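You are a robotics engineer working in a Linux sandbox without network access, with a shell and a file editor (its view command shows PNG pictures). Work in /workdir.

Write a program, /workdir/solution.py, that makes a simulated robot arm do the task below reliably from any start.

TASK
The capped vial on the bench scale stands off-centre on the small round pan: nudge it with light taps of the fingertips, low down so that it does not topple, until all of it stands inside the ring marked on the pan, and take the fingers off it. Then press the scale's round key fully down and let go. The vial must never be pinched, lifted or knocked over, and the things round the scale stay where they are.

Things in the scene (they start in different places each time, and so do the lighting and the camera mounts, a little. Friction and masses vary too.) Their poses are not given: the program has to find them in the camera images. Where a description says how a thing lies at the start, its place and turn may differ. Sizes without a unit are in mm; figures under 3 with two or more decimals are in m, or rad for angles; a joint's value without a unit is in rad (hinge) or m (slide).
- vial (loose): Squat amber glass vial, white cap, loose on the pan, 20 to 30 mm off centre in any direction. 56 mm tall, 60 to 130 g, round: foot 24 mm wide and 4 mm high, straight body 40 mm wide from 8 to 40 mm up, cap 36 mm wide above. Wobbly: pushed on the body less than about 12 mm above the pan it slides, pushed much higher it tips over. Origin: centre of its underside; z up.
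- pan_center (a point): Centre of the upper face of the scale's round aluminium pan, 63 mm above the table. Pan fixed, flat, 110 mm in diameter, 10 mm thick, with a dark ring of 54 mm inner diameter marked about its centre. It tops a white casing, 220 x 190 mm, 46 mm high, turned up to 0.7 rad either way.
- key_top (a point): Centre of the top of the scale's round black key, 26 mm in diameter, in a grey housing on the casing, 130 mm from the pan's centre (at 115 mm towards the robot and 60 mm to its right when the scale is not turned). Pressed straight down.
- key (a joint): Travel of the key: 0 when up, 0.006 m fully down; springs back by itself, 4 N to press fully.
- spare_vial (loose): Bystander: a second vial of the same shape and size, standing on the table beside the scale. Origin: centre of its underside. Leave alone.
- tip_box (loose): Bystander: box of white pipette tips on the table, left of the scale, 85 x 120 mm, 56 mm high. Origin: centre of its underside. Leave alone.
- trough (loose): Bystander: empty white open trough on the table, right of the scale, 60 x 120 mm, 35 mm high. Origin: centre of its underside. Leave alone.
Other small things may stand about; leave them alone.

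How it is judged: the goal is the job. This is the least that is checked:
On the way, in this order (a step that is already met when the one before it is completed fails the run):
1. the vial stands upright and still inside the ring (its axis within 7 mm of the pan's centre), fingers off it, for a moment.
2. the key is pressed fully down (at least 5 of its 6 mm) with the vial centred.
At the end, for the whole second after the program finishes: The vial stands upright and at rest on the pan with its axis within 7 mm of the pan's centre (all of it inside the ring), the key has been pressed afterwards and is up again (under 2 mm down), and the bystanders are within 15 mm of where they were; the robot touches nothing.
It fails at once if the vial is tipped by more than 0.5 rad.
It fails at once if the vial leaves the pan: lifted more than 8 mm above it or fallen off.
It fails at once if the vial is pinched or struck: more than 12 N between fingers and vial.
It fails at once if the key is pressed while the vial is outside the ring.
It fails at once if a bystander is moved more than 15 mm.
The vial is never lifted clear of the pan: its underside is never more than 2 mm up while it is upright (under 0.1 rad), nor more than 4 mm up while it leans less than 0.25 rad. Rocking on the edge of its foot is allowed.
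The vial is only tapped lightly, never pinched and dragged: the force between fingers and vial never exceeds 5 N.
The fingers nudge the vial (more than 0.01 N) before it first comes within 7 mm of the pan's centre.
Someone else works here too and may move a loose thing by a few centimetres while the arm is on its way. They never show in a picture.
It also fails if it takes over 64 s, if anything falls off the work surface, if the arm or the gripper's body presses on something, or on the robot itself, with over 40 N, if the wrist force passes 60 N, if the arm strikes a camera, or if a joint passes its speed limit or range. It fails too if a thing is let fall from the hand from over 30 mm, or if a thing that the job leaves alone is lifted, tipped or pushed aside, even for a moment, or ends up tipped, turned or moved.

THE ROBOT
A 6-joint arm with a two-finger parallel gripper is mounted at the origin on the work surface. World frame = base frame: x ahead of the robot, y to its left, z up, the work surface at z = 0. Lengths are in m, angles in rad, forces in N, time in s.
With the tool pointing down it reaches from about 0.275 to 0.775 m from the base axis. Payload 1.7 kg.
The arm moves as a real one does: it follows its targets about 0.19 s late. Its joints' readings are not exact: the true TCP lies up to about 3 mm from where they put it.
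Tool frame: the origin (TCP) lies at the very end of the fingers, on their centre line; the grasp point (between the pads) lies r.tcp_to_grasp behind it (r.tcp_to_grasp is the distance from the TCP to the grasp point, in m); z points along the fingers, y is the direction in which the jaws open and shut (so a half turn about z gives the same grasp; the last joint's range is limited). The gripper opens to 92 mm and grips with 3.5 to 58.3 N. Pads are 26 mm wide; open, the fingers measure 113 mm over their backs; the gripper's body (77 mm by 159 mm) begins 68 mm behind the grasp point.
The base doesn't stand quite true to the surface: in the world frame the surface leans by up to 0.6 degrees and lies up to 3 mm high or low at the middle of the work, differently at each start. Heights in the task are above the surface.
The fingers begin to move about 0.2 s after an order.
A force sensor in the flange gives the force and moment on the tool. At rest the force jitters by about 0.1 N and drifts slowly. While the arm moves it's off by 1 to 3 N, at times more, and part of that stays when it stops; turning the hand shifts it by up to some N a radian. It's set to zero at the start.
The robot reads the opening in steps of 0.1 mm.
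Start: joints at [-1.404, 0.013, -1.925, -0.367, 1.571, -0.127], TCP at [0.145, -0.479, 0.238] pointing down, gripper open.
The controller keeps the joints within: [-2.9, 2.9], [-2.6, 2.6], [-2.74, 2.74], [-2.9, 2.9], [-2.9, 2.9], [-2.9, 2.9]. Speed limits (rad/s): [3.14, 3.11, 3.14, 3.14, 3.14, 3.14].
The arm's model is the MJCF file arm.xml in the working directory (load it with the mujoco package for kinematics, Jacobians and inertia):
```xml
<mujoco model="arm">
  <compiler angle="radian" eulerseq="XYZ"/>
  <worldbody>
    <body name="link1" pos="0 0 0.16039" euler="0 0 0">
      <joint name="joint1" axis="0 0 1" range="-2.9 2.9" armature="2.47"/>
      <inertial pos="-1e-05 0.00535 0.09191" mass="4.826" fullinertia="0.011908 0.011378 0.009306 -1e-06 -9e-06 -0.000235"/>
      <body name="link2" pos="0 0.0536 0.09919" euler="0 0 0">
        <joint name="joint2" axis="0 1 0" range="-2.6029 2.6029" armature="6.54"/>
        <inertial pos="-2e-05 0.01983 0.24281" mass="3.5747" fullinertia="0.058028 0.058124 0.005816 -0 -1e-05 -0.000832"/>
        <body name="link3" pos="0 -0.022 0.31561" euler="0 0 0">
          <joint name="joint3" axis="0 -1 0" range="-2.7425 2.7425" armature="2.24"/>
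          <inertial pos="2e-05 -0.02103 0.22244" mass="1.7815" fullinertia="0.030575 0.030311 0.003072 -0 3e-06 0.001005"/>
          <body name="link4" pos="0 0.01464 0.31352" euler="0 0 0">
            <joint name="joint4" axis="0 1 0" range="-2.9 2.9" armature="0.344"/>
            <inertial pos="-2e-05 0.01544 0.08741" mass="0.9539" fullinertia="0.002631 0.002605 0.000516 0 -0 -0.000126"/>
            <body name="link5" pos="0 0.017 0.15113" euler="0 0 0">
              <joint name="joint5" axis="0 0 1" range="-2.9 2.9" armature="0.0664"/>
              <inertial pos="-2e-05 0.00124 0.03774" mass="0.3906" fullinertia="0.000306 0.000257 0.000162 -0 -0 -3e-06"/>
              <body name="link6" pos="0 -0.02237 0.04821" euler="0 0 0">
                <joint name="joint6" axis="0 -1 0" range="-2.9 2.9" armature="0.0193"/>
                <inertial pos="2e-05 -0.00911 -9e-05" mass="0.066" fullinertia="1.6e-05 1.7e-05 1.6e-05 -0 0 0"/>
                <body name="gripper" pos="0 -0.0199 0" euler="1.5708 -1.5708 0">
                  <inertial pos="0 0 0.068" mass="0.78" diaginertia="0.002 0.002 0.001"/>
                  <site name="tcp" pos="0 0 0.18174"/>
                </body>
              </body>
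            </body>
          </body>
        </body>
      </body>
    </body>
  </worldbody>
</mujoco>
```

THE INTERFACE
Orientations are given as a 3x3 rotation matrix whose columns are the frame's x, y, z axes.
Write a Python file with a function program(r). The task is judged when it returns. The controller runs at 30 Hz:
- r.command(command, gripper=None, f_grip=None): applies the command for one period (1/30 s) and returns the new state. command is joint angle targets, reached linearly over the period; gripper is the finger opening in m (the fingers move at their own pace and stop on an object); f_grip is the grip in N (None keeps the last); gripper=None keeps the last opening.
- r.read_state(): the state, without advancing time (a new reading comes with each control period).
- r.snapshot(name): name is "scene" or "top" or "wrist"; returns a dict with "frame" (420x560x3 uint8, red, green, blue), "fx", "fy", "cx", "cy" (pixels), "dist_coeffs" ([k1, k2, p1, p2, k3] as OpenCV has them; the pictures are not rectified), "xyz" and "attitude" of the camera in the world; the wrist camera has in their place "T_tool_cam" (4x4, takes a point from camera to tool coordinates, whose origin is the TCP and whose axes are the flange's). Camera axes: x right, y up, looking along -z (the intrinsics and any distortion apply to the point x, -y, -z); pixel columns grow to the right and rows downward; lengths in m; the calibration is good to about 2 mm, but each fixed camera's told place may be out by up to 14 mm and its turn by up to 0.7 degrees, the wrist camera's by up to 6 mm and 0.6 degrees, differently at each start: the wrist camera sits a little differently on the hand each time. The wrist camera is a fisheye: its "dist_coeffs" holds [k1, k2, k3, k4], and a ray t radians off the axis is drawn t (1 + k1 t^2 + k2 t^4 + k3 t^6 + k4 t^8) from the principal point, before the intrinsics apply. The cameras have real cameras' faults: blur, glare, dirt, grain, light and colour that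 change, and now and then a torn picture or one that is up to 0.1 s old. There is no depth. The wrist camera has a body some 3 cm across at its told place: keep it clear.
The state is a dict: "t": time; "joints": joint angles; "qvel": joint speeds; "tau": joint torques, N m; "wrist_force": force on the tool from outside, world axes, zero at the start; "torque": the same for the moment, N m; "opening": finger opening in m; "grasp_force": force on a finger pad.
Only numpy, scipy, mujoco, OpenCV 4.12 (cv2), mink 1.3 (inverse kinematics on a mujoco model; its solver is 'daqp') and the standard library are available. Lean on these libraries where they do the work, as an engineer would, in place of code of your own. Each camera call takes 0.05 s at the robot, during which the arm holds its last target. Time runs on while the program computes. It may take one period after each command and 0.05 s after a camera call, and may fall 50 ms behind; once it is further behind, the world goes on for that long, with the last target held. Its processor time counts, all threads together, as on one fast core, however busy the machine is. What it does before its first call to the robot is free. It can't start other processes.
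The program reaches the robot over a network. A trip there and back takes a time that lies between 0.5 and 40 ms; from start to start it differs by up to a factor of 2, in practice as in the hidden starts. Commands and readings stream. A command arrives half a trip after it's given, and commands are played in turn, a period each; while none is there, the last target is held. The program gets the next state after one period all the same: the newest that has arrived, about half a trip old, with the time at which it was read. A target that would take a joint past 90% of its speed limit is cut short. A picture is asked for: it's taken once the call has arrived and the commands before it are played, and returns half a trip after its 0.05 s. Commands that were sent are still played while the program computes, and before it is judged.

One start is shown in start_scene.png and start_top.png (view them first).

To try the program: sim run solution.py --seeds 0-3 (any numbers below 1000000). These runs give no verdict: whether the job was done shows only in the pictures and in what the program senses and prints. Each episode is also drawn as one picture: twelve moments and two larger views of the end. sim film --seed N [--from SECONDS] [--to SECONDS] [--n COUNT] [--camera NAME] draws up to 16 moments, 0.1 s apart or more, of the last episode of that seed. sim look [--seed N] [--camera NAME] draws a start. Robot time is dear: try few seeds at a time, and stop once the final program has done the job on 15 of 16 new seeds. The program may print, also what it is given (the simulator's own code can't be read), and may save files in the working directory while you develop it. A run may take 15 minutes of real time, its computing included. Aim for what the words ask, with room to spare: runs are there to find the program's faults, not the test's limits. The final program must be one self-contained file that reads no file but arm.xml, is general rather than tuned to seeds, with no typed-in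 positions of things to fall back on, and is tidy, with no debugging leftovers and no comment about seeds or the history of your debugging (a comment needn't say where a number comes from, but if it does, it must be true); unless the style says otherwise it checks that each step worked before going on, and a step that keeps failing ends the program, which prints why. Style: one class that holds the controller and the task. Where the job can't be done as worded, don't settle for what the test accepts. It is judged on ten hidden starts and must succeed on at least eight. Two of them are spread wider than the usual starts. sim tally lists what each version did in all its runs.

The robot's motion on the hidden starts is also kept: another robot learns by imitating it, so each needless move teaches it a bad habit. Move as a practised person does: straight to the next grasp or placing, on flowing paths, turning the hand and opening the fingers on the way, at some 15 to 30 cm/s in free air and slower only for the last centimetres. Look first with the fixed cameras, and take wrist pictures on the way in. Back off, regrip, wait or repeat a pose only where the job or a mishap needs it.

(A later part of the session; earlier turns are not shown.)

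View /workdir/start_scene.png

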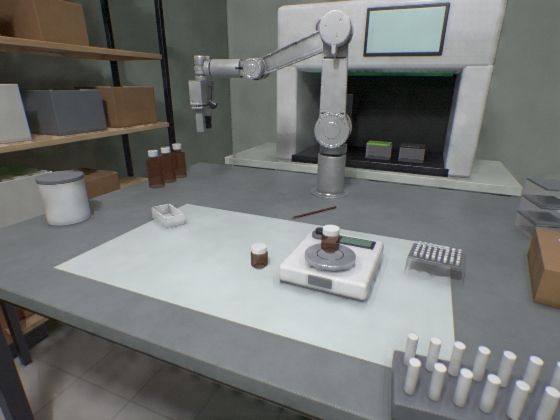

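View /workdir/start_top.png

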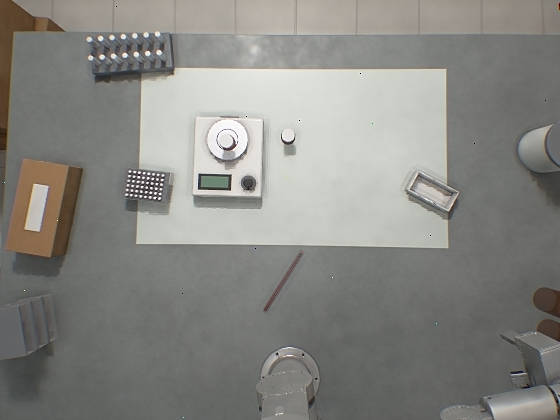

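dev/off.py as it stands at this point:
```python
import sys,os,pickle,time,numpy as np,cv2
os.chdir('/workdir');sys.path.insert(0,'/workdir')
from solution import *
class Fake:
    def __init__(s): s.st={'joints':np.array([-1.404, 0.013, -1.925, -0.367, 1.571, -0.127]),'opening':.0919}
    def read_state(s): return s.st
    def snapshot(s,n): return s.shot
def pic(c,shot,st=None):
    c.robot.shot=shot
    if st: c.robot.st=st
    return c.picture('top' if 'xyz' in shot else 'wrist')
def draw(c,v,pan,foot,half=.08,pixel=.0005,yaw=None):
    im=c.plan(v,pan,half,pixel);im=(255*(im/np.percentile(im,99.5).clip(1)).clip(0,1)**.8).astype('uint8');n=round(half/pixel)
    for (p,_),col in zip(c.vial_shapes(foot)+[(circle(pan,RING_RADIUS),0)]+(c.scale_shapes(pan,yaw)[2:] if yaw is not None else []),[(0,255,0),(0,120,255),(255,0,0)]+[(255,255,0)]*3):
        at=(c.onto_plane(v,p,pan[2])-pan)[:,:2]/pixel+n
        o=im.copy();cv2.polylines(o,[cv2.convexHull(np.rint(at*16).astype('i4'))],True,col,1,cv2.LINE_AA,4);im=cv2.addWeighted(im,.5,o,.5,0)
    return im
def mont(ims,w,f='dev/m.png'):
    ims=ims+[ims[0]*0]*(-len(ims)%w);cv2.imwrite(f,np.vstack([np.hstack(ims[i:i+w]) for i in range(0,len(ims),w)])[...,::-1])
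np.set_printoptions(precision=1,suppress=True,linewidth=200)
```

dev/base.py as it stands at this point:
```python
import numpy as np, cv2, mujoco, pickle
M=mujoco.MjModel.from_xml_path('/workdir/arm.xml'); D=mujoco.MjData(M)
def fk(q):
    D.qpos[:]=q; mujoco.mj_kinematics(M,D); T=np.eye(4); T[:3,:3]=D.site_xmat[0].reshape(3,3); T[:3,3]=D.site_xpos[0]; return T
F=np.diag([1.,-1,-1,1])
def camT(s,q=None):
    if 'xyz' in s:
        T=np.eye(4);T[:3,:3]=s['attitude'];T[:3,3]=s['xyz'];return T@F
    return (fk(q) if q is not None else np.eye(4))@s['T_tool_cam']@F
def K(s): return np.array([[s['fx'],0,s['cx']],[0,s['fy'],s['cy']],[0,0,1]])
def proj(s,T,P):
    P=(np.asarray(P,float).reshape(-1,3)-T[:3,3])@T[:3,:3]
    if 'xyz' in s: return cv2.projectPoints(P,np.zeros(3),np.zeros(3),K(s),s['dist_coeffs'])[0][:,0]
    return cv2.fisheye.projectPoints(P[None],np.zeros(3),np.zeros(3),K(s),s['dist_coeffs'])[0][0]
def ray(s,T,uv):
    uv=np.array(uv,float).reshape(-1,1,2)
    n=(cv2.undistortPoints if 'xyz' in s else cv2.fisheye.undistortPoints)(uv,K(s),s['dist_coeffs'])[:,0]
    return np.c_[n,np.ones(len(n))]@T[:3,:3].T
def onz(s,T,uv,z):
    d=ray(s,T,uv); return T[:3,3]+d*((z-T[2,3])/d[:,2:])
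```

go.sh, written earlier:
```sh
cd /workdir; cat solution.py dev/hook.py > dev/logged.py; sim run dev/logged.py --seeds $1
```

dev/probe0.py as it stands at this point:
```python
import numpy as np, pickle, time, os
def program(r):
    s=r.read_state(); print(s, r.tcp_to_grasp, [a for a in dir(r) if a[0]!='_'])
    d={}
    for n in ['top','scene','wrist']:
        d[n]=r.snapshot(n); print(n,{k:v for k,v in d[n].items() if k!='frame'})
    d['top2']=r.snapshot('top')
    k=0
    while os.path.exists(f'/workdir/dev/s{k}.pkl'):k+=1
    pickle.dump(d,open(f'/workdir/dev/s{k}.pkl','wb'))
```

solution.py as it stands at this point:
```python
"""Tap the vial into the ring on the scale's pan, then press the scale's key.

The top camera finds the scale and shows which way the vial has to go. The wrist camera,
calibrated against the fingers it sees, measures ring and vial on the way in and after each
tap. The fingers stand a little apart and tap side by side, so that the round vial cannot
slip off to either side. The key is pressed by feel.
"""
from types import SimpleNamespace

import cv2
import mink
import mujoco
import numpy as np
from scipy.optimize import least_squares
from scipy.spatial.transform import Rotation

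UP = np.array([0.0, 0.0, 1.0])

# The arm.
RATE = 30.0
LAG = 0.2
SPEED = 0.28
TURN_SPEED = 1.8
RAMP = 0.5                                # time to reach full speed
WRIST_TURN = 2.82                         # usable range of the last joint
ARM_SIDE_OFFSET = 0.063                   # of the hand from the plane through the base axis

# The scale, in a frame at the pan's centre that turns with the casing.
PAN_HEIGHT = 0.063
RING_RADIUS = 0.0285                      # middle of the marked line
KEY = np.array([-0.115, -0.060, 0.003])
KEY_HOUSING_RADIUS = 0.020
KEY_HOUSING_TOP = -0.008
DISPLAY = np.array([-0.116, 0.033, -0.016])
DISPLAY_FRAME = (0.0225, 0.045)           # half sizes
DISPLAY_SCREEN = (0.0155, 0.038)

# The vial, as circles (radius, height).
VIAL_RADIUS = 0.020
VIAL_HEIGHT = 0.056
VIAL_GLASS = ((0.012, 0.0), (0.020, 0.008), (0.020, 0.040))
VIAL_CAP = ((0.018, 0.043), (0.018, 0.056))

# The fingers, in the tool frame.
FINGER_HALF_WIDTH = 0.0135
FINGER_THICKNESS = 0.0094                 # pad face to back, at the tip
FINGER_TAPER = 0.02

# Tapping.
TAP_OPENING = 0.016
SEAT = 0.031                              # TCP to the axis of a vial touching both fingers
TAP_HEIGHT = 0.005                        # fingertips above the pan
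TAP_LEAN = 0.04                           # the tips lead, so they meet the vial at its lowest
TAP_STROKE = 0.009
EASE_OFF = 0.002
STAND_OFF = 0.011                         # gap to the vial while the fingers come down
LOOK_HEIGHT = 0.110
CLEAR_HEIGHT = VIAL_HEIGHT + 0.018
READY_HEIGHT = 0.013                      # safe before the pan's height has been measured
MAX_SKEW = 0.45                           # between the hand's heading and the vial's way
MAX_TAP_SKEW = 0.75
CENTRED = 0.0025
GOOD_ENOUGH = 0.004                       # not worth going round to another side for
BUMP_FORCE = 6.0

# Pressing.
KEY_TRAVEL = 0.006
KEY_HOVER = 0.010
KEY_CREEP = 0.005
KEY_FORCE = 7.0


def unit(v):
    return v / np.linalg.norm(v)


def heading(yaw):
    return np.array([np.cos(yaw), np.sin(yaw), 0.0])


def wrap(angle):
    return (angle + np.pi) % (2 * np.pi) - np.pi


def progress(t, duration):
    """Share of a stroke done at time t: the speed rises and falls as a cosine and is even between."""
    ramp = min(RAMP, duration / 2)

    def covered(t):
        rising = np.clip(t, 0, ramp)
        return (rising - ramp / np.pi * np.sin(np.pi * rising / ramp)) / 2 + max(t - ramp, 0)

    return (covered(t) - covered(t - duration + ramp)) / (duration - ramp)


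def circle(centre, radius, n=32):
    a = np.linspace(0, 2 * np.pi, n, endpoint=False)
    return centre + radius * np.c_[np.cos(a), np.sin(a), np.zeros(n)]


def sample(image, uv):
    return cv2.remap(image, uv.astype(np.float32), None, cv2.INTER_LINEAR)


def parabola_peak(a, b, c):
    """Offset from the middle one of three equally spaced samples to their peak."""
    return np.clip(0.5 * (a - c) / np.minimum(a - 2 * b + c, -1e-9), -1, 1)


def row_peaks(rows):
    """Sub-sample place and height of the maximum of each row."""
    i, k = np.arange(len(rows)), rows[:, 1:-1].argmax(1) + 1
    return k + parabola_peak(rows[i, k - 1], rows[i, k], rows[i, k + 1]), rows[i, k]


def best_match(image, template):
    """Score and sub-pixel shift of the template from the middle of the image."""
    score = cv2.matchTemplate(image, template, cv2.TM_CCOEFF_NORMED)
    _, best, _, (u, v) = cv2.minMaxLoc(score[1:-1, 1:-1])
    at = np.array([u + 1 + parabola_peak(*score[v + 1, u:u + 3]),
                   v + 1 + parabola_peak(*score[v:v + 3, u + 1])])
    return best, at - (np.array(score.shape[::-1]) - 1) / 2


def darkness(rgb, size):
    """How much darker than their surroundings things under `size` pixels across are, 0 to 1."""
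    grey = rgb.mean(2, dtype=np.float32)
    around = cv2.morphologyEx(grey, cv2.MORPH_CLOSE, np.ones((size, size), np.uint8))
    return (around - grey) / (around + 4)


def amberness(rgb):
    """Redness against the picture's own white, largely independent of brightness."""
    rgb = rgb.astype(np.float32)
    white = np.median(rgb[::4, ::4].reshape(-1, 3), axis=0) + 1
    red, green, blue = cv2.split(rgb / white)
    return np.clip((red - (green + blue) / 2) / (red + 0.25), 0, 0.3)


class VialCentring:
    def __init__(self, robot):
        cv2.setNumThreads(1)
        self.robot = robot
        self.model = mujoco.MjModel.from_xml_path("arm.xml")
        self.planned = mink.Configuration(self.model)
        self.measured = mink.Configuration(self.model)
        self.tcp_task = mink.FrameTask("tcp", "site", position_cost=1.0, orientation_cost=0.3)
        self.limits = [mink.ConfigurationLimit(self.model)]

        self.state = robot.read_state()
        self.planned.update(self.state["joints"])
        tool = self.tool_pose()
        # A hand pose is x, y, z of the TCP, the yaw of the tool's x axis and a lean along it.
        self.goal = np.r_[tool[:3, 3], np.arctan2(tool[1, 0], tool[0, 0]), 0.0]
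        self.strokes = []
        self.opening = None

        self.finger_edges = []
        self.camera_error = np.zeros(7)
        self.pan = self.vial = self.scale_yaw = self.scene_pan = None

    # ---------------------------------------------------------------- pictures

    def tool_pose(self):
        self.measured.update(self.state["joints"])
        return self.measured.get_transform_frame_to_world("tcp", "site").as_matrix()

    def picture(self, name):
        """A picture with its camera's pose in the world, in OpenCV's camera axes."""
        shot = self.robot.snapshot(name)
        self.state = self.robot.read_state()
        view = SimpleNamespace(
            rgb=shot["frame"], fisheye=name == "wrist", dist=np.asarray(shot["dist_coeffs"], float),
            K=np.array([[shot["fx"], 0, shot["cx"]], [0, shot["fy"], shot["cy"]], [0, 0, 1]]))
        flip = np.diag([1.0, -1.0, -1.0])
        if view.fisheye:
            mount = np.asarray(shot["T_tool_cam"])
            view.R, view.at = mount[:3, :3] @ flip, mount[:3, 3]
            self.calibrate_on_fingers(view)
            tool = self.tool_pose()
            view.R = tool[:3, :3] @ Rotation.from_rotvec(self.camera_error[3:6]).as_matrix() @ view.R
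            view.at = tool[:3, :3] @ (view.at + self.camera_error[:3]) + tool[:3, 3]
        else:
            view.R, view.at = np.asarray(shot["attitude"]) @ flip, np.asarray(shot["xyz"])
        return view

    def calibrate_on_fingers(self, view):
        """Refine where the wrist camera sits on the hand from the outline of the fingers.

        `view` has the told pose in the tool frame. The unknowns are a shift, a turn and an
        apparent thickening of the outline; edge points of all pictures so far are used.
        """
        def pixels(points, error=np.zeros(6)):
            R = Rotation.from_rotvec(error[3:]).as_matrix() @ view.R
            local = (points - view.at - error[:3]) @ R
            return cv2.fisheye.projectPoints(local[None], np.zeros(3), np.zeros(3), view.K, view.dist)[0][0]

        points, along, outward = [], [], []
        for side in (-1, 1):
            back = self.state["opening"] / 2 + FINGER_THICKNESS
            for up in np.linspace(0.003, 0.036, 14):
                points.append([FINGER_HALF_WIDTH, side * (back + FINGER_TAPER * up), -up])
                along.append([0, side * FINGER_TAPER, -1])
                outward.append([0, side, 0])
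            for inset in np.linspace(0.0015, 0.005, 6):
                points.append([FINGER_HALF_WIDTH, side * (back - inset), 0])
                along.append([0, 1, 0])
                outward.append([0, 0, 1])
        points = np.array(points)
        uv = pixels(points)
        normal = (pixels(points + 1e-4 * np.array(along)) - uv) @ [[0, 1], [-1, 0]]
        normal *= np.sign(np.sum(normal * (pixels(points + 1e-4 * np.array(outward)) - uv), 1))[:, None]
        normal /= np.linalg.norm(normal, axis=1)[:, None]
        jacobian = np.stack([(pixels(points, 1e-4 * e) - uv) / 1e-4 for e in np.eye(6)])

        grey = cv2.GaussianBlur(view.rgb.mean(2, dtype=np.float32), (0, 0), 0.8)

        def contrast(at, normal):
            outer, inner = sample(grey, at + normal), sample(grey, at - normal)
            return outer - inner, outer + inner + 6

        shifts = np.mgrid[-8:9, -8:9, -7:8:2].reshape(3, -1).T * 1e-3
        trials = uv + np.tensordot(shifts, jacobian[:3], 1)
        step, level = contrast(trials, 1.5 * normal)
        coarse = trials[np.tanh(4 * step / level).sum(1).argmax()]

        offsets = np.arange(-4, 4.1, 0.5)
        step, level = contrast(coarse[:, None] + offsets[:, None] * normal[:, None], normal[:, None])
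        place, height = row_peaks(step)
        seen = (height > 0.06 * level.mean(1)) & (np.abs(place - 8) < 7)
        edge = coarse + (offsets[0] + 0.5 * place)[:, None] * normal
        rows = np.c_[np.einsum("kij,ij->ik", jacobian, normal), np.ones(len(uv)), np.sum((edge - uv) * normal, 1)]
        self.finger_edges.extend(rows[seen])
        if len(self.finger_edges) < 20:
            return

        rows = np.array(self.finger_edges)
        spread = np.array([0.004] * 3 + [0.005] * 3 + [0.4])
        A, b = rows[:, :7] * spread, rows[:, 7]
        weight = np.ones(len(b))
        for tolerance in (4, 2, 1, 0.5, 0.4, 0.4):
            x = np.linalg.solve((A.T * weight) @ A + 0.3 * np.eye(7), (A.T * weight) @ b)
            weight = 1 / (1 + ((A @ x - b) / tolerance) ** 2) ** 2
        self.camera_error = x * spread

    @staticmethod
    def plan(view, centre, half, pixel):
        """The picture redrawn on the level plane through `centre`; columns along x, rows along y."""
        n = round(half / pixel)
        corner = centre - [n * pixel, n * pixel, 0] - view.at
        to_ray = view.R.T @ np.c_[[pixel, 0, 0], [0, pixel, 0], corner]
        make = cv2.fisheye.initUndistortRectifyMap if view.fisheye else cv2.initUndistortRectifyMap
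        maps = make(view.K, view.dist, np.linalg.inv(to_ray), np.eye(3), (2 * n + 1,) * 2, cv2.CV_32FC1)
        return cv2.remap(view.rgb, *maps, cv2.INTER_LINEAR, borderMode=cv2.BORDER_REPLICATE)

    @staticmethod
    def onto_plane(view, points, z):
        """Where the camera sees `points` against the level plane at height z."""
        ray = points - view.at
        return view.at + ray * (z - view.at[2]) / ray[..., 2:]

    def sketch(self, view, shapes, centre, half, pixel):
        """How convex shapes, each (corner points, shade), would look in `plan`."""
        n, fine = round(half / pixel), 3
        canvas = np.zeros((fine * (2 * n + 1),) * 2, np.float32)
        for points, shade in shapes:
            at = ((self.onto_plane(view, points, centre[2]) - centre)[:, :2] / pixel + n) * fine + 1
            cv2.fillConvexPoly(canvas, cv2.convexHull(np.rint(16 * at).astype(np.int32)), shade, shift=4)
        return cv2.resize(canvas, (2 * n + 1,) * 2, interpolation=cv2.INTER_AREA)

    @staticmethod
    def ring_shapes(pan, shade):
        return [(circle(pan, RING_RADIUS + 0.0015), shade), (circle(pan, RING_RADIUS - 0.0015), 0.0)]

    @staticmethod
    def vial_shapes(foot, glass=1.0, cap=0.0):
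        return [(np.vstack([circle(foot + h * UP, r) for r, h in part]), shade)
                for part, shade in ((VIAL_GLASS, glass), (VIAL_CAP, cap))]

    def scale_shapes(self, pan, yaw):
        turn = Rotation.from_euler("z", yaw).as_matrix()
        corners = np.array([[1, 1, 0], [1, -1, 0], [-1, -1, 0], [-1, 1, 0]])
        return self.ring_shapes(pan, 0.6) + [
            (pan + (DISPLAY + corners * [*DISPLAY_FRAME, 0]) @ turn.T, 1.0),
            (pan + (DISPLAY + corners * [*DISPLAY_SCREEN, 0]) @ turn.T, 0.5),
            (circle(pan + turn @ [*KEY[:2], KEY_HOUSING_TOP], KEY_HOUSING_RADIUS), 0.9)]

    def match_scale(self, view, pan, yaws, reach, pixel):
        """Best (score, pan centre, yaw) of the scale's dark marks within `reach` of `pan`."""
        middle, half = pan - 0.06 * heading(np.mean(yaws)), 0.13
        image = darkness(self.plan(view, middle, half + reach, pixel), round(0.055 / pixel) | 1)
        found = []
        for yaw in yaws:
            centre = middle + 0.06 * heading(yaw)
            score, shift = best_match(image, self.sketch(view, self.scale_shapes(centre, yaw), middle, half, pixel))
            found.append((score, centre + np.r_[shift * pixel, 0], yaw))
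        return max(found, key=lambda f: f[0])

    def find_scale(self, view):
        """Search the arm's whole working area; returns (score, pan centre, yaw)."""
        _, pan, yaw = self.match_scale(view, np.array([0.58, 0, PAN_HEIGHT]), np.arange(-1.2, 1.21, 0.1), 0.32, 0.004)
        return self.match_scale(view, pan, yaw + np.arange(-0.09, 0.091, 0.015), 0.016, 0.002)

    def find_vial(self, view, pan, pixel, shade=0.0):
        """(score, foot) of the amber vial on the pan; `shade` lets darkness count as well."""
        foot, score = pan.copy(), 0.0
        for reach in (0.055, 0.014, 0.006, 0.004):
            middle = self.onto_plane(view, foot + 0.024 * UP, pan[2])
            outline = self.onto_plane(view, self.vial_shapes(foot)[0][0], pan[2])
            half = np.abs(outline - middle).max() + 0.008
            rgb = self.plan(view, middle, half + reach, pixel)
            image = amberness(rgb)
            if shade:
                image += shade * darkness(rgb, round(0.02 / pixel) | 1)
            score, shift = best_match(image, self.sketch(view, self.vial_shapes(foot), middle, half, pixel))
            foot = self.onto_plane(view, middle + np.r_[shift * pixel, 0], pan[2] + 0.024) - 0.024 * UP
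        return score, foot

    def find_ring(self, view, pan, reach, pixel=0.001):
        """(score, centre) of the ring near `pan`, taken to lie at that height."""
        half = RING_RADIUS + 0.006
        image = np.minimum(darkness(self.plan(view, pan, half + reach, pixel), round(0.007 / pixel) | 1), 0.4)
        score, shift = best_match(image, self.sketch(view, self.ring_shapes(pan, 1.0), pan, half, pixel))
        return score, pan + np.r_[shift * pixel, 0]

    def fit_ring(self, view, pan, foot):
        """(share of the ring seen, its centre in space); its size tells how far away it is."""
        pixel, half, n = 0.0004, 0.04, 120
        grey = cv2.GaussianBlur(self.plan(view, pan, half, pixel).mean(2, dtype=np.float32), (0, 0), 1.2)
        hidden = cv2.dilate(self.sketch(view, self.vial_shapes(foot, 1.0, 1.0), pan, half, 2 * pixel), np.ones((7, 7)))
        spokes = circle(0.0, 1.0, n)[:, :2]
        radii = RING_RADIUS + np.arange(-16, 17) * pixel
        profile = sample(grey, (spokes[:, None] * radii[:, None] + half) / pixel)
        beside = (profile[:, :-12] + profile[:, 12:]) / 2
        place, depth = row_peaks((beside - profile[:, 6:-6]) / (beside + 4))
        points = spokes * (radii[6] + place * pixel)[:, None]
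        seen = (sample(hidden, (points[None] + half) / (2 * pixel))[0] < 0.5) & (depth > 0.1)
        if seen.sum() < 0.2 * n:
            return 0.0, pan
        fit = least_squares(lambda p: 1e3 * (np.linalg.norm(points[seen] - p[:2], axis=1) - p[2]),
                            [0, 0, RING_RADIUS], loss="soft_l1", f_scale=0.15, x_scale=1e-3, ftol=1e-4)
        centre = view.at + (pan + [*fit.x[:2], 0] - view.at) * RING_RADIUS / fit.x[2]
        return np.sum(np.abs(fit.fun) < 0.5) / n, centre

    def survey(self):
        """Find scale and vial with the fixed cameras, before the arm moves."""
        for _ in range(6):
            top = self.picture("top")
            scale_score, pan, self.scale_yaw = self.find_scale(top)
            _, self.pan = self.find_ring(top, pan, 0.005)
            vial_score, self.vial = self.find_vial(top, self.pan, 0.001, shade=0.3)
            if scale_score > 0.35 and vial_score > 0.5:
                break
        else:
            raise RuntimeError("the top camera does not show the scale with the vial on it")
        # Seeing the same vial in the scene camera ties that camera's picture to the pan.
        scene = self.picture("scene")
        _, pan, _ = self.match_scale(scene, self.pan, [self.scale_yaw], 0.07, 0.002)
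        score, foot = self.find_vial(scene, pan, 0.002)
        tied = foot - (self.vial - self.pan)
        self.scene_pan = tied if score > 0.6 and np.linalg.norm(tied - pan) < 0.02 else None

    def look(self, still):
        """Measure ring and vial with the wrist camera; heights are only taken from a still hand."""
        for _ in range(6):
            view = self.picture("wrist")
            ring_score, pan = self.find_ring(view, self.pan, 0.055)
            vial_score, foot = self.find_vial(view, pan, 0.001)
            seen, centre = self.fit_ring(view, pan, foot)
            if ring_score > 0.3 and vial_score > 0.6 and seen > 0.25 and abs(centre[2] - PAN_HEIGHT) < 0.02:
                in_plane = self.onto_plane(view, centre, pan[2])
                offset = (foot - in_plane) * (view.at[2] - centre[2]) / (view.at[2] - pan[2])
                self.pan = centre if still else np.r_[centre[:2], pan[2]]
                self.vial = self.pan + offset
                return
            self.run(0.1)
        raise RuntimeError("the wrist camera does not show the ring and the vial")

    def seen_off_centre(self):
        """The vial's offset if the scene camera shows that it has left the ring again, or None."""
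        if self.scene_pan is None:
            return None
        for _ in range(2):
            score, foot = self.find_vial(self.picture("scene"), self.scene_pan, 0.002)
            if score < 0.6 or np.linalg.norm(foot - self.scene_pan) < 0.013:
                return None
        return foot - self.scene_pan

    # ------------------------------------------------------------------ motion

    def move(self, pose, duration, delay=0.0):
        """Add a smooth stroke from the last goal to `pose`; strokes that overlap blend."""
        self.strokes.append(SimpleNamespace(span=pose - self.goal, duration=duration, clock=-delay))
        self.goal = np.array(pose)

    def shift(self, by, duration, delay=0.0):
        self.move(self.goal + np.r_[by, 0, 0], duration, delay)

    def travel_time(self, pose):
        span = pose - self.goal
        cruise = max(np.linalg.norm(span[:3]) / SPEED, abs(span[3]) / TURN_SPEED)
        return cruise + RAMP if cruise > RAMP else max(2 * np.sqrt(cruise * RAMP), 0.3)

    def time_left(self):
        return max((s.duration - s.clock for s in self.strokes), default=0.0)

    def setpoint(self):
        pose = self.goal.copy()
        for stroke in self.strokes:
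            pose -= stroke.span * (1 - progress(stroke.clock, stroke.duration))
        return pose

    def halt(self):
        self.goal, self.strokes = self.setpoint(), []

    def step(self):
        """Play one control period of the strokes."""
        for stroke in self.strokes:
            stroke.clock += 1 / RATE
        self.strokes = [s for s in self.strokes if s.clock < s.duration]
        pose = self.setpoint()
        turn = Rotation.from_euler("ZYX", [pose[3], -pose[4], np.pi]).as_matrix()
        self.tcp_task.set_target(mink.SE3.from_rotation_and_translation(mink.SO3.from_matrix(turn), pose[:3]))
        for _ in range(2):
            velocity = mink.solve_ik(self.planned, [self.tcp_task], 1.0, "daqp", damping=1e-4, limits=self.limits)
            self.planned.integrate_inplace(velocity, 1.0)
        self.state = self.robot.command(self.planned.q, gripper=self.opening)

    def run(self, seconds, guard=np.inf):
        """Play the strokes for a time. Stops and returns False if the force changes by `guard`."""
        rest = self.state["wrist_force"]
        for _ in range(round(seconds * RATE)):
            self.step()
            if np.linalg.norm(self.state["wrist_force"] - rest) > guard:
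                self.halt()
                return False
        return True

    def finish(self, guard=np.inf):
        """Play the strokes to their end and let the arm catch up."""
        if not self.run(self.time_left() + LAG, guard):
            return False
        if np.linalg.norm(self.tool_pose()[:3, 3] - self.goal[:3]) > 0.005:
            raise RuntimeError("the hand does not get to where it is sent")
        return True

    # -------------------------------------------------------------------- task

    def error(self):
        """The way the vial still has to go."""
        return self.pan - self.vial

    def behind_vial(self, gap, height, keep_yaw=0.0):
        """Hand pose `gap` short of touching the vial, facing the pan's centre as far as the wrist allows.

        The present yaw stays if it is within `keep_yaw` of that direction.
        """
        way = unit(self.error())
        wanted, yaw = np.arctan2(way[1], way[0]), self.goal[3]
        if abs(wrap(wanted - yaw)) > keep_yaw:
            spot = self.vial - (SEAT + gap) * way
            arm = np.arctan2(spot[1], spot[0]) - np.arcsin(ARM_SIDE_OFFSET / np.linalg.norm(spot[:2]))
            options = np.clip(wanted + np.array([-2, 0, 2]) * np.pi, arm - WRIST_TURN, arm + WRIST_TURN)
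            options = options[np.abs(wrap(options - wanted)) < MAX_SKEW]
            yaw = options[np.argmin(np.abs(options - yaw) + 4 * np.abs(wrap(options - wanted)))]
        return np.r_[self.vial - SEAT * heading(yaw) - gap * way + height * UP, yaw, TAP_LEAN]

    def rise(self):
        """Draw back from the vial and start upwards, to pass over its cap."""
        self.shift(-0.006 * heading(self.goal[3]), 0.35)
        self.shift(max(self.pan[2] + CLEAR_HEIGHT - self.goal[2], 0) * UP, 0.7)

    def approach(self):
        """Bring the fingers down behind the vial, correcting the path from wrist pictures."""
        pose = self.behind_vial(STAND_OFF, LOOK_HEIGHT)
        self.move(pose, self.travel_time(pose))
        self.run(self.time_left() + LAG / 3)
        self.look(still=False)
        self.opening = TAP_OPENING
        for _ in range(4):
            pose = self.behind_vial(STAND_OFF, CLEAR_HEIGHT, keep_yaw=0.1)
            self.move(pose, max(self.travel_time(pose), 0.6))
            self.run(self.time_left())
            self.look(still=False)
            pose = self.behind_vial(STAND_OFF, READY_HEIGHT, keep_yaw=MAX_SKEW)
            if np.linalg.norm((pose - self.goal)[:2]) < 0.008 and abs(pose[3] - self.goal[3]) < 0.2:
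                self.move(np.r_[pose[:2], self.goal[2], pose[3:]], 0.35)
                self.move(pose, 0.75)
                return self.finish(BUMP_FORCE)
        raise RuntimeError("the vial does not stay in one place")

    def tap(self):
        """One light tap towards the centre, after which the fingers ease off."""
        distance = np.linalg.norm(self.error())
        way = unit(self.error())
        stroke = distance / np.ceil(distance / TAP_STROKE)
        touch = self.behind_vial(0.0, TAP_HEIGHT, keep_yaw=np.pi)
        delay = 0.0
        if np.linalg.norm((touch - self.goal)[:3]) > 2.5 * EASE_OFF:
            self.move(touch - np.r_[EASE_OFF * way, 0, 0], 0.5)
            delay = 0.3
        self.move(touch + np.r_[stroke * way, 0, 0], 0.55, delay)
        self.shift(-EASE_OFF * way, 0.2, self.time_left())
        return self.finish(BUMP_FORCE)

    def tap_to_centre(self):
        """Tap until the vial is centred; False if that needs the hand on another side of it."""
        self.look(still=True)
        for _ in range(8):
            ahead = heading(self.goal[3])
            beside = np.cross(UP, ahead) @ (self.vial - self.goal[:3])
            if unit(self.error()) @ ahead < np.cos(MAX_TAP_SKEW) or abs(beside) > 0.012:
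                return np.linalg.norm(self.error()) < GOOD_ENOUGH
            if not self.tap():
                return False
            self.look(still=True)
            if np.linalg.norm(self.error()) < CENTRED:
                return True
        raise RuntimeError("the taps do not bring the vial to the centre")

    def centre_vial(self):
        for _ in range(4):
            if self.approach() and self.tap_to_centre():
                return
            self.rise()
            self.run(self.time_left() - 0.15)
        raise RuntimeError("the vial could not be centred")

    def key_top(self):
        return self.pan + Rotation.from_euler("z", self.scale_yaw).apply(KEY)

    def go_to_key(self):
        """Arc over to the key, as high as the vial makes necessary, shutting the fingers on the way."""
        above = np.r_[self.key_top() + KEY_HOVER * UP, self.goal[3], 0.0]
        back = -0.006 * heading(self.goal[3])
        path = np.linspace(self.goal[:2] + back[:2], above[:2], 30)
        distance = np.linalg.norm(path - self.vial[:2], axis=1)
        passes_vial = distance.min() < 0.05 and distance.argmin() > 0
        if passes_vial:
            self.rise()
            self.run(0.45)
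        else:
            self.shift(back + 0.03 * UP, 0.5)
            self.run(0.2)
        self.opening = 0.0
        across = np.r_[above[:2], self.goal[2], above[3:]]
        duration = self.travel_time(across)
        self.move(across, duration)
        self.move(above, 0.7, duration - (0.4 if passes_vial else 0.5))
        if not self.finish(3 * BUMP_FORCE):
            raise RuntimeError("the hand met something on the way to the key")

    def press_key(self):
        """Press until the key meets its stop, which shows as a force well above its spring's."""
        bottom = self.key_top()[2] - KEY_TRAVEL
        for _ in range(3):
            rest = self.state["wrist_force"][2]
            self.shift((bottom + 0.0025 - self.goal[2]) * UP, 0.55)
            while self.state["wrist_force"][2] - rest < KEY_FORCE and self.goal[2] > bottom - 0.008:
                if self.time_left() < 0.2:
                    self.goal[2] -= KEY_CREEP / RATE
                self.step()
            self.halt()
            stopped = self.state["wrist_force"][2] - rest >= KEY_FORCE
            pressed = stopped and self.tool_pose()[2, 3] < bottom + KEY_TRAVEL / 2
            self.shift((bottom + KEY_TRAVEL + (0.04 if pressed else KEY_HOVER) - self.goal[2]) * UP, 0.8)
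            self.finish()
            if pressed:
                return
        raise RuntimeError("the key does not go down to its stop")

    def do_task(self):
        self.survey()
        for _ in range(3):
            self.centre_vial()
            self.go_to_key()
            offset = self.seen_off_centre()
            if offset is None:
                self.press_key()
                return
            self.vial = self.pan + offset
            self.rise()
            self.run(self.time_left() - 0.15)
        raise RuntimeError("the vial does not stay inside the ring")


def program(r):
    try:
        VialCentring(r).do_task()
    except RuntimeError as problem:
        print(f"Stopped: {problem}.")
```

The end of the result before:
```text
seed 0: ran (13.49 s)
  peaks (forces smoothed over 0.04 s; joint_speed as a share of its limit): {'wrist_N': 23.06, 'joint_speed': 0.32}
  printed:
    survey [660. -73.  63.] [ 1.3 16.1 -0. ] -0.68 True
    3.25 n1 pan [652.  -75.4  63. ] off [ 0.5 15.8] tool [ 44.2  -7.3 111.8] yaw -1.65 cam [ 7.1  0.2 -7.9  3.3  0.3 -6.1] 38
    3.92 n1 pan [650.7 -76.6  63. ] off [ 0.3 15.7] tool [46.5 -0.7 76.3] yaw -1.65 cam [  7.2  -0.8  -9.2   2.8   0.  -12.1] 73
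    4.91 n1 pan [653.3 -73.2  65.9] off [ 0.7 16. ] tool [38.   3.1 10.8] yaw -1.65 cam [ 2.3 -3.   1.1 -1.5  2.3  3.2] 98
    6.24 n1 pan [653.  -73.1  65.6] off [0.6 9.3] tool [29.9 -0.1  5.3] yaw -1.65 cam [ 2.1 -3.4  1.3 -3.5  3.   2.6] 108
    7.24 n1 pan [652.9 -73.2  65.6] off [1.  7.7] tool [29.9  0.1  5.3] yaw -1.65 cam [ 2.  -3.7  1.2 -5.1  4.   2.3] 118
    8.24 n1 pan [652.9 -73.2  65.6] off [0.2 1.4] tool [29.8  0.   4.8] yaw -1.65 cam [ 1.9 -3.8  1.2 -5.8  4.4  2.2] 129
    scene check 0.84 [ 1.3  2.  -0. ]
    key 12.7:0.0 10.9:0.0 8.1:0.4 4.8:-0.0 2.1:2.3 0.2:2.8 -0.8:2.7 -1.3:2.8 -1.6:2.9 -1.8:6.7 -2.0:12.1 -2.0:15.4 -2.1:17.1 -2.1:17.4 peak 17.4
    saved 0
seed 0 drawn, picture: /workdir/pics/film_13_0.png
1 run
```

```bash
cd /workdir/dev; cat > t2.py <<'E'
from off import *
R=pickle.load(open(f'dev/r{sys.argv[1]}.pkl','rb'));c=VialCentring(Fake())
for sp,st in R['log'][int(sys.argv[2]):int(sys.argv[3]):2]:
    c.state=st;print(f"{st['t']:.2f}",sp[:3]*1e3,c.tool_pose()[:3,3]*1e3,st['wrist_force'])
mont([p['shot']['frame'] for p in R['pics'] if p['name']=='wrist'][:6],3)
E
python t2.py 0 135 225
```

View /workdir/dev/m.png

View /workdir/pics/film_13_0.png

```text
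4.78 [653.7 -19.   76. ] [653.  -18.9  76.6] [ 2.2 -1.2 -1. ]
4.85 [653.7 -19.   76. ] [653.5 -19.   76.4] [ 2.5 -1.4 -0.7]
4.97 [653.7 -19.1  75.9] [654.  -19.1  76.9] [ 2.2 -1.  -1. ]
5.04 [654.  -19.6  75.4] [654.  -19.1  76.9] [ 1.9 -1.3 -0.6]
5.11 [654.5 -20.6  74.4] [654.1 -19.1  76.9] [ 1.9 -1.1 -0.3]
5.17 [655.3 -22.   73.1] [654.  -19.3  76.3] [ 1.7 -1.4 -0.2]
5.24 [655.9 -23.2  71.9] [653.8 -19.9  75. ] [ 2.5 -1.  -0.1]
5.31 [656.3 -24.4  71.1] [653.5 -20.9  73. ] [ 2.9 -0.9 -1.2]
5.38 [656.4 -25.8  70.9] [653.9 -22.   71.5] [ 2.3 -0.2 -0.2]
5.44 [656.3 -27.8  70.9] [654.8 -23.3  70.7] [ 2.1 -1.1  0.1]
5.51 [656.2 -30.2  70.9] [655.5 -24.7  70.4] [ 2.4 -0.9 -0.5]
5.58 [656.1 -32.3  70.9] [655.8 -26.3  70.4] [ 2.5 -0.4 -0.7]
5.64 [656.1 -33.7  70.9] [655.9 -28.2  70.5] [ 2.  -0.2 -0.9]
5.71 [656.  -34.2  70.9] [655.9 -30.4  70.6] [ 3.  -1.2 -0.6]
5.78 [656.  -34.3  70.9] [655.9 -32.2  70.7] [ 2.4 -0.5 -0.4]
5.84 [656.1 -33.6  70.9] [655.9 -33.4  70.8] [ 3.  -0.5 -0.9]
5.91 [656.1 -32.4  70.9] [656.  -34.   70.8] [ 2.6 -0.3 -0.8]
5.97 [656.1 -32.3  70.9] [656.  -34.   70.9] [ 2.6 -0.4 -0.6]
6.04 [656.1 -32.3  70.9] [656.  -34.   70.9] [ 2.7 -0.5 -0.7]
6.11 [656.1 -32.3  70.9] [656.  -34.   70.9] [ 2.5 -0.5 -0.6]
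6.17 [656.1 -32.3  70.9] [656.1 -34.   70.9] [ 2.6 -0.3 -0.8]
6.31 [656.1 -32.3  70.9] [656.1 -34.   70.9] [ 2.5 -0.4 -1.1]
6.38 [656.1 -32.7  70.8] [656.1 -34.   70.9] [ 3.  -0.2 -1.3]
6.44 [656.  -33.5  70.8] [656.1 -34.   70.9] [ 2.6 -0.2 -1. ]
6.51 [655.9 -34.7  70.7] [656.1 -34.   71. ] [ 2.6 -0.5 -0.9]
6.58 [655.8 -36.   70.7] [656.1 -34.   71. ] [ 2.7 -0.4 -1. ]
6.64 [655.7 -36.9  70.6] [656.1 -34.   70.9] [ 2.8 -0.5 -0.8]
6.71 [655.7 -37.4  70.6] [656.2 -34.   71.1] [ 2.6 -0.1 -1.1]
6.78 [655.7 -37.5  70.6] [656.3 -34.   71.1] [ 2.5 -0.4 -1. ]
6.84 [655.7 -37.4  70.6] [656.3 -34.2  71.2] [ 2.2  0.  -1.2]
6.91 [655.8 -36.2  70.6] [656.3 -34.9  71. ] [ 2.   0.2 -0.4]
6.97 [655.8 -35.5  70.6] [656.2 -35.5  70.9] [ 2.2 -0.2 -0.3]
7.04 [655.8 -35.5  70.6] [656.2 -35.7  70.9] [ 2.2  0.  -0.5]
7.11 [655.8 -35.5  70.6] [656.2 -35.7  70.9] [ 2.  -0.1 -0.7]
7.17 [655.8 -35.5  70.6] [656.2 -35.7  70.9] [ 2.   0.  -0.8]
7.31 [655.8 -35.6  70.6] [656.2 -35.7  70.9] [ 2.5 -0.3 -0.7]
7.38 [655.8 -36.1  70.6] [656.2 -35.7  70.9] [ 2.8 -0.3 -0.7]
7.44 [655.7 -37.2  70.6] [656.2 -35.7  70.9] [ 2.2 -0.4 -0.7]
7.51 [655.6 -38.7  70.6] [656.2 -35.7  70.9] [ 2.2  0.1 -0.8]
7.58 [655.5 -40.3  70.6] [656.2 -36.2  70.9] [ 2.6  0.1 -0.8]
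7.64 [655.4 -41.5  70.6] [656.1 -37.3  70.9] [ 2.8  0.1 -0.7]
7.71 [655.4 -42.1  70.6] [655.9 -38.8  70.8] [ 2.5  0.1 -0.6]
7.78 [655.4 -42.3  70.6] [655.6 -40.2  70.6] [ 2.8  0.2 -0.5]
7.84 [655.4 -42.1  70.6] [655.4 -41.3  70.4] [ 2.9 -0.4 -0.2]
7.91 [655.5 -40.9  70.6] [655.4 -41.9  70.4] [ 2.9 -0.3 -0.2]
```

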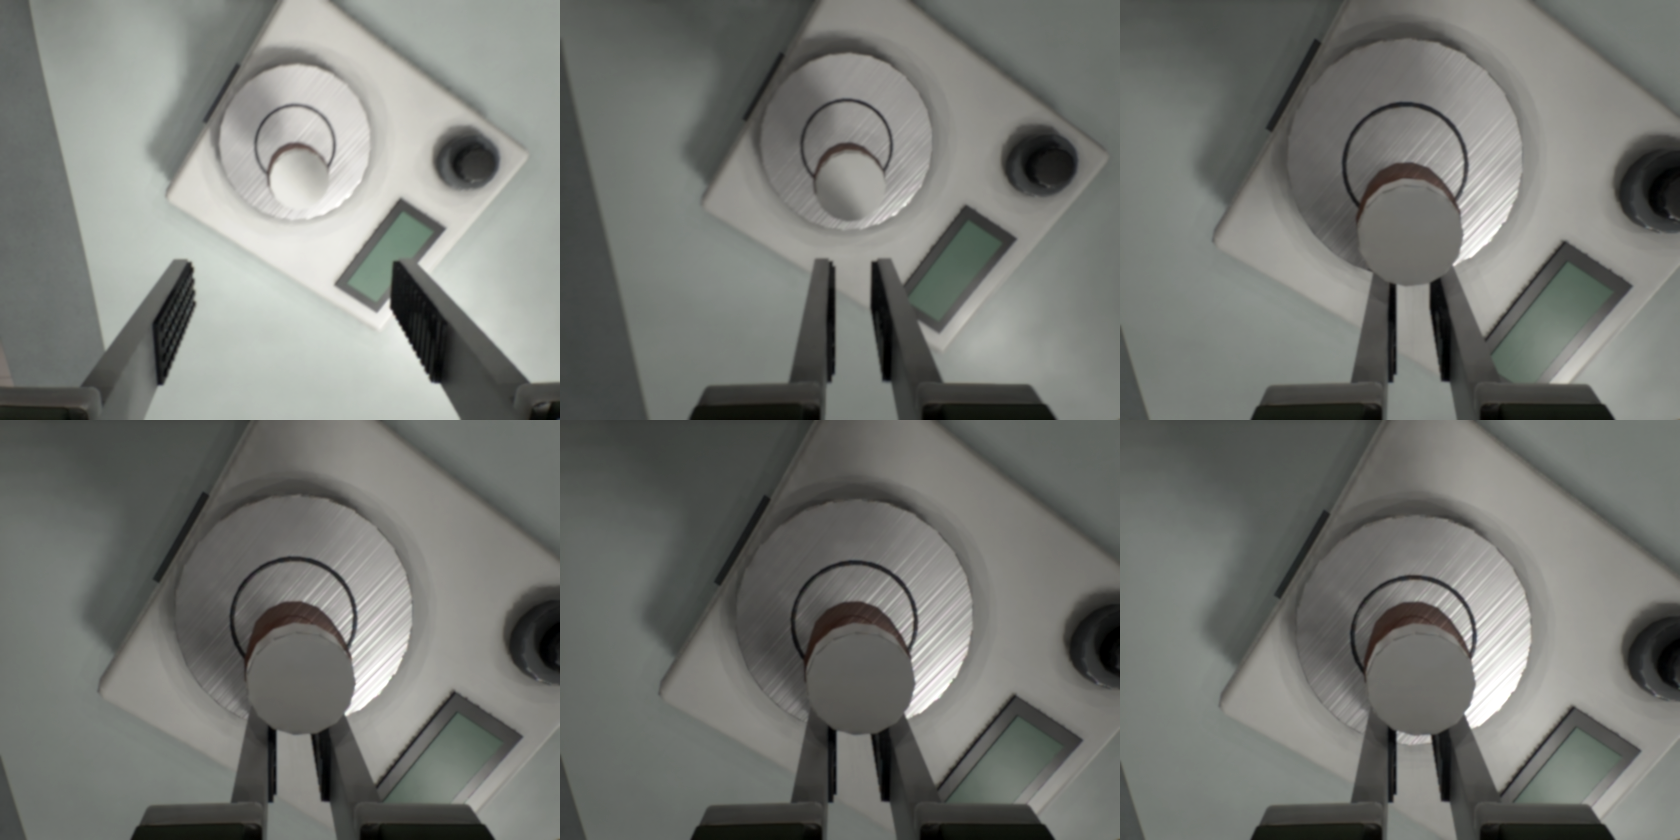

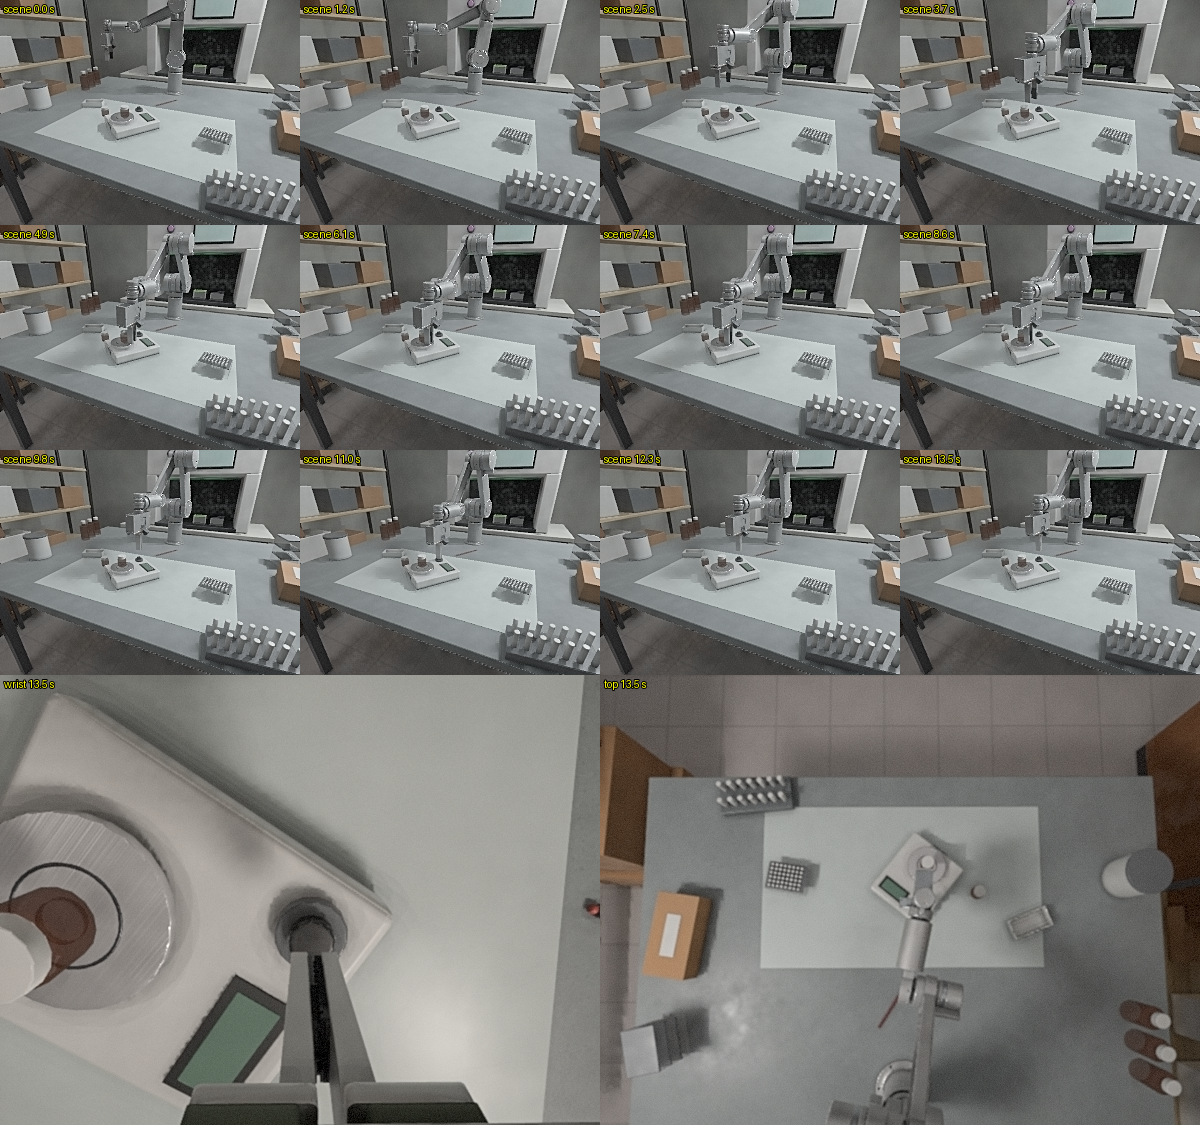

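```bash
cd /workdir/dev; cat > meas3.py <<'E'
from base import *
from scipy.ndimage import map_coordinates as mc
from scipy.spatial.transform import Rotation as Ro
o,l=pickle.load(open('p1.pkl','rb'))
for i in (0,1,2,10):
    s,st=o[i];T=camT(s);T[:3,3]+=np.array([1.08,-2.68,-.2])/1e3;T[:3,:3]=Ro.from_rotvec(np.array([-.64,11.3,4.65])/1e3).as_matrix()@T[:3,:3]
    for sg in(-1,1):
        out=[]
        for up in (3,10,20,30,38,45,55):
            y=np.arange(0,13,.05);P=np.c_[13.5+0*y,sg*(st['opening']*500+y),-up+0*y]/1e3
            g=np.gradient(mc(s['frame'].astype(float).mean(2),proj(s,T,P).T[::-1],order=3))
            out.append((round(float(y[20+g[20:120].argmax()]),2),round(float(y[140+g[140:].argmax()]),2)))
        print(i,sg,out)
E
python meas3.py
```

```text
0 -1 [(3.3, 9.5), (2.5, 9.55), (2.35, 9.75), (2.2, 9.9), (2.15, 10.05), (2.1, 10.2), (1.45, 10.35)]
0 1 [(1.0, 9.15), (2.45, 9.45), (2.3, 9.7), (2.4, 10.0), (2.55, 10.25), (2.5, 10.5), (2.9, 10.85)]
1 -1 [(3.3, 9.6), (2.4, 9.65), (2.25, 9.85), (2.15, 10.0), (2.05, 10.1), (1.7, 10.2), (1.0, 10.3)]
1 1 [(2.4, 8.9), (2.3, 9.15), (2.2, 11.2), (2.4, 10.0), (2.45, 10.15), (2.25, 10.4), (2.95, 10.75)]
2 -1 [(5.15, 9.4), (2.6, 9.6), (2.45, 9.85), (2.35, 10.0), (2.35, 10.2), (2.3, 10.35), (2.05, 10.45)]
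2 1 [(3.4, 9.25), (2.55, 9.45), (2.7, 9.8), (2.75, 10.15), (2.7, 12.65), (2.75, 10.75), (2.95, 12.95)]
10 -1 [(5.55, 9.5), (2.6, 9.6), (2.45, 9.8), (2.45, 9.95), (2.35, 10.15), (2.4, 10.25), (2.15, 10.45)]
10 1 [(4.5, 9.2), (2.5, 9.35), (2.5, 9.8), (2.7, 12.5), (2.7, 10.45), (2.75, 10.75), (2.6, 11.05)]
```

```bash
cd /workdir; python - <<'E'
s=open('solution.py').read()
s=s.replace('''                outward.append([0, side, 0])
''','''                outward.append([0, side, 0])
            for up in np.linspace(0.010, 0.036, 10):
                points.append([FINGER_HALF_WIDTH, side * (self.state["opening"] / 2 + PAD_THICKNESS), -up])
                along.append([0, 0, -1])
                outward.append([0, side, 0])
''')
s=s.replace("FINGER_TAPER = 0.02\n","FINGER_TAPER = 0.02\nPAD_THICKNESS = 0.0024\n")
s=s.replace("coarse = trials[np.tanh(4 * step / level).sum(1).argmax()]","self.finger_votes += np.tanh(4 * step / level).sum(1)\n        coarse = trials[self.finger_votes.argmax()]")
s=s.replace("        self.finger_edges = []\n","        self.finger_votes = 0.0\n        self.finger_edges = []\n")
s=s.replace("np.mgrid[-8:9, -8:9, -7:8:2]","np.mgrid[-8:9, -8:9, -7:8]")
s=s.replace("SEAT = 0.031 ","SEAT = 0.030 ").replace("EASE_OFF = 0.002","EASE_OFF = 0.005").replace("TAP_STROKE = 0.009","TAP_STROKE = 0.011")
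s=s.replace("> 2.5 * EASE_OFF","> 2 * EASE_OFF").replace("self.shift(-EASE_OFF * way, 0.2,","self.shift(-EASE_OFF * way, 0.25,")
s=s.replace("-0.060, 0.003]","-0.060, 0.004]").replace("KEY_FORCE = 7.0","KEY_FORCE = 6.5").replace("KEY_CREEP = 0.005","KEY_CREEP = 0.004")
open('solution.py','w').write(s)
E
cd dev; cat > t3.py <<'E'
from off import *
for k in range(11):
    d=pickle.load(open(f'dev/s{k}.pkl','rb'));c=VialCentring(Fake());t=time.process_time();pic(c,d['wrist']);print(k,len(c.finger_edges),c.camera_error*1e3,time.process_time()-t)
R=pickle.load(open(f'dev/r0.pkl','rb'));c=VialCentring(Fake())
for p in R['pics']:
    if p['name']=='wrist': pic(c,p['shot'],p['state']);print(p['state']['opening'],len(c.finger_edges),c.camera_error*1e3)
E
python t3.py; sh go.sh 3,7 || true
```

```text
0 60 [   2.1   -3.2    0.7   -4.     3.6    3.9 -113. ] 0.041360915999999914
1 60 [-1.4 -1.2  1.8 -0.2  2.6  1.5 21. ] 0.08107592799999996
2 60 [  -1.8   -1.3   -5.7   -2.3    2.2    3.5 -169.5] 0.06317173099999995
3 29 [  0.8   2.5   0.1  -3.    1.7   1.6 -42.2] 0.06384923900000006
4 60 [   3.3   -1.7   -2.1    3.9    3.    -4.3 -178.3] 0.06281629300000002
5 60 [  -0.9   -3.6    3.2   -4.     3.5    1.5 -125. ] 0.06247687499999999
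6 60 [  -1.1    0.7    0.5   -0.8    5.2    4.4 -122.2] 0.0649840530000001
7 40 [ -5.3  -2.4  -3.2   2.5  -0.3  -3.2 -14.2] 0.07897864300000013
8 26 [  4.8  -3.6  -0.3  -0.    0.7   2.4 -10.4] 0.08003153699999999
9 60 [   2.5    2.2   -4.    -3.5    2.4    1.4 -172.6] 0.07904346499999981
10 60 [  -0.9   -3.6    0.4    0.8    1.3   -0.7 -108.4] 0.0802505619999998
0.09190999999999999 53 [   2.1   -3.6    1.2   -2.9    3.5   -0.7 -132.3]
0.01638 108 [  2.6  -3.1   0.3  -2.4   4.6   3.  792.2]
0.015989999999999997 141 [  2.4  -3.5   0.3  -4.9   5.    2.1 637.9]
0.015989999999999997 148 [  2.4  -3.7   0.3  -5.6   5.    1.7 615.3]
0.015989999999999997 155 [  2.4  -3.7   0.3  -6.    5.2   1.6 625.3]
0.015989999999999997 162 [  2.4  -3.7   0.3  -6.    5.1   1.5 618.8]
seed 3: ran (13.16 s, 0.07 s of it while the program computed)
  peaks (forces smoothed over 0.04 s; joint_speed as a share of its limit): {'wrist_N': 16.05, 'joint_speed': 0.21}
  printed:
    survey [631.  -9.  63.] [-12.3  -1.5  -0. ] 0.12 True
    3.12 n1 pan [630.4   4.3  63. ] off [-12.2  -1.9] tool [ 44.2  13.5 111.2] yaw 0.12 cam [-1.3 -1.1  1.5  0.2  2.6  1. ] 59
    3.81 n1 pan [629.6   3.6  63. ] off [-12.5  -2.1] tool [40.6  0.4 75.7] yaw 0.12 cam [-0.8 -1.5  1.2 -1.1  3.5 -0.8] 110
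    4.83 n1 pan [630.4   1.8  62.9] off [-12.1  -2.1] tool [41.7 -2.4 13.9] yaw 0.12 cam [-0.7 -1.4  1.2 -0.4  3.1 -0.3] 142
    6.21 n1 pan [630.3   1.6  63.6] off [-4.9 -3.3] tool [36.  -2.2  2.9] yaw 0.12 cam [-0.7 -1.3  1.2 -0.1  3.1 -0.3] 149
    7.29 n1 pan [630.2   1.   63.7] off [ 0.7 -0.7] tool [35.2 -1.4  3.3] yaw 0.12 cam [-0.7 -1.4  1.2 -0.5  3.  -0.5] 160
    scene check 0.94 [-0.3 -0.4 -0. ]
    key 13.5:-0.0 11.9:0.3 9.3:-0.1 6.1:0.4 3.0:-0.6 0.8:0.9 -0.1:1.9 -0.4:2.0 -0.4:1.8 -0.5:1.8 -0.8:2.3 -1.1:2.0 -1.4:2.4 -1.7:2.2 -1.9:2.3 -2.2:2.5 -2.5:2.7 -2.8:2.7 -3.0:3.0 -3.3:2.5 -3.6:2.7 -3.8:3.7 -4.1:3.1 -4.4:3.3 -4.6:3.4 -4.9:3.4 -5.1:7.0 -5.2:10.2 -5.2:12.8 -5.2:13.4 -5.2:13.5 peak 13.5
    saved 1
seed 7: ran (17.17 s)
  peaks (forces smoothed over 0.04 s; joint_speed as a share of its limit): {'wrist_N': 14.64, 'joint_speed': 0.41}
  printed:
    survey [707. 109.  63.] [ 3.  12.3 -0. ] -0.38 True
    3.83 n1 pan [707.7 112.4  63. ] off [ 2.7 13.7] tool [ 34.7   0.4 111.8] yaw -1.81 cam [-1.   0.7  1.5  2.9  3.5  0.1] 50
    4.49 n1 pan [705.9 110.3  63. ] off [ 2.4 13.2] tool [43.2 -0.3 75.6] yaw -1.81 cam [-0.5  1.1  0.6  2.8  4.9  4.2] 110
    5.66 n2 pan [706.3 109.3  66.6] off [ 2.1 12.5] tool [43.1  1.  10.4] yaw -1.81 cam [-0.5  1.4  0.6  5.1  4.8  4.2] 201
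    7.83 n3 pan [706.3 109.9  66.6] off [0.8 8.5] tool [ 44.5  -0.5 109.5] yaw -1.74 cam [-1.1  1.4  0.   4.8  8.   4.4] 381
    8.66 n2 pan [706.9 109.2  66.6] off [0.8 8.4] tool [43.3  2.1 74.6] yaw -1.74 cam [-1.3  1.4 -0.3  4.9  9.8  4. ] 501
    9.66 n1 pan [706.5 109.5  67.5] off [0.5 8.1] tool [41.1 -0.1 12.8] yaw -1.74 cam [-1.3  1.5 -0.3  5.3  9.8  3.9] 543
    11.19 n2 pan [706.1 109.8  67.3] off [-0.7 -0.2] tool [34.3 -1.4  6.8] yaw -1.74 cam [-1.3  1.5 -0.3  5.6  9.8  3.9] 578
    scene check 0.93 [ 0.3 -0.6 -0. ]
    key 13.7:0.0 11.9:0.3 9.1:-0.2 5.8:-0.3 2.8:-0.2 1.0:1.4 0.1:1.9 -0.3:1.9 -0.4:2.0 -0.5:2.1 -0.8:2.3 -1.1:2.7 -1.4:2.7 -1.7:2.9 -2.0:2.9 -2.3:2.9 -2.6:3.0 -2.8:2.9 -3.1:3.0 -3.4:3.8 -3.5:8.3 -3.5:10.0 -3.5:10.9 -3.5:11.3 peak 11.3
    saved 2
seed 3 drawn, picture: /workdir/pics/film_15_3.png
seed 7 drawn, picture: /workdir/pics/film_15_7.png
2 run
```

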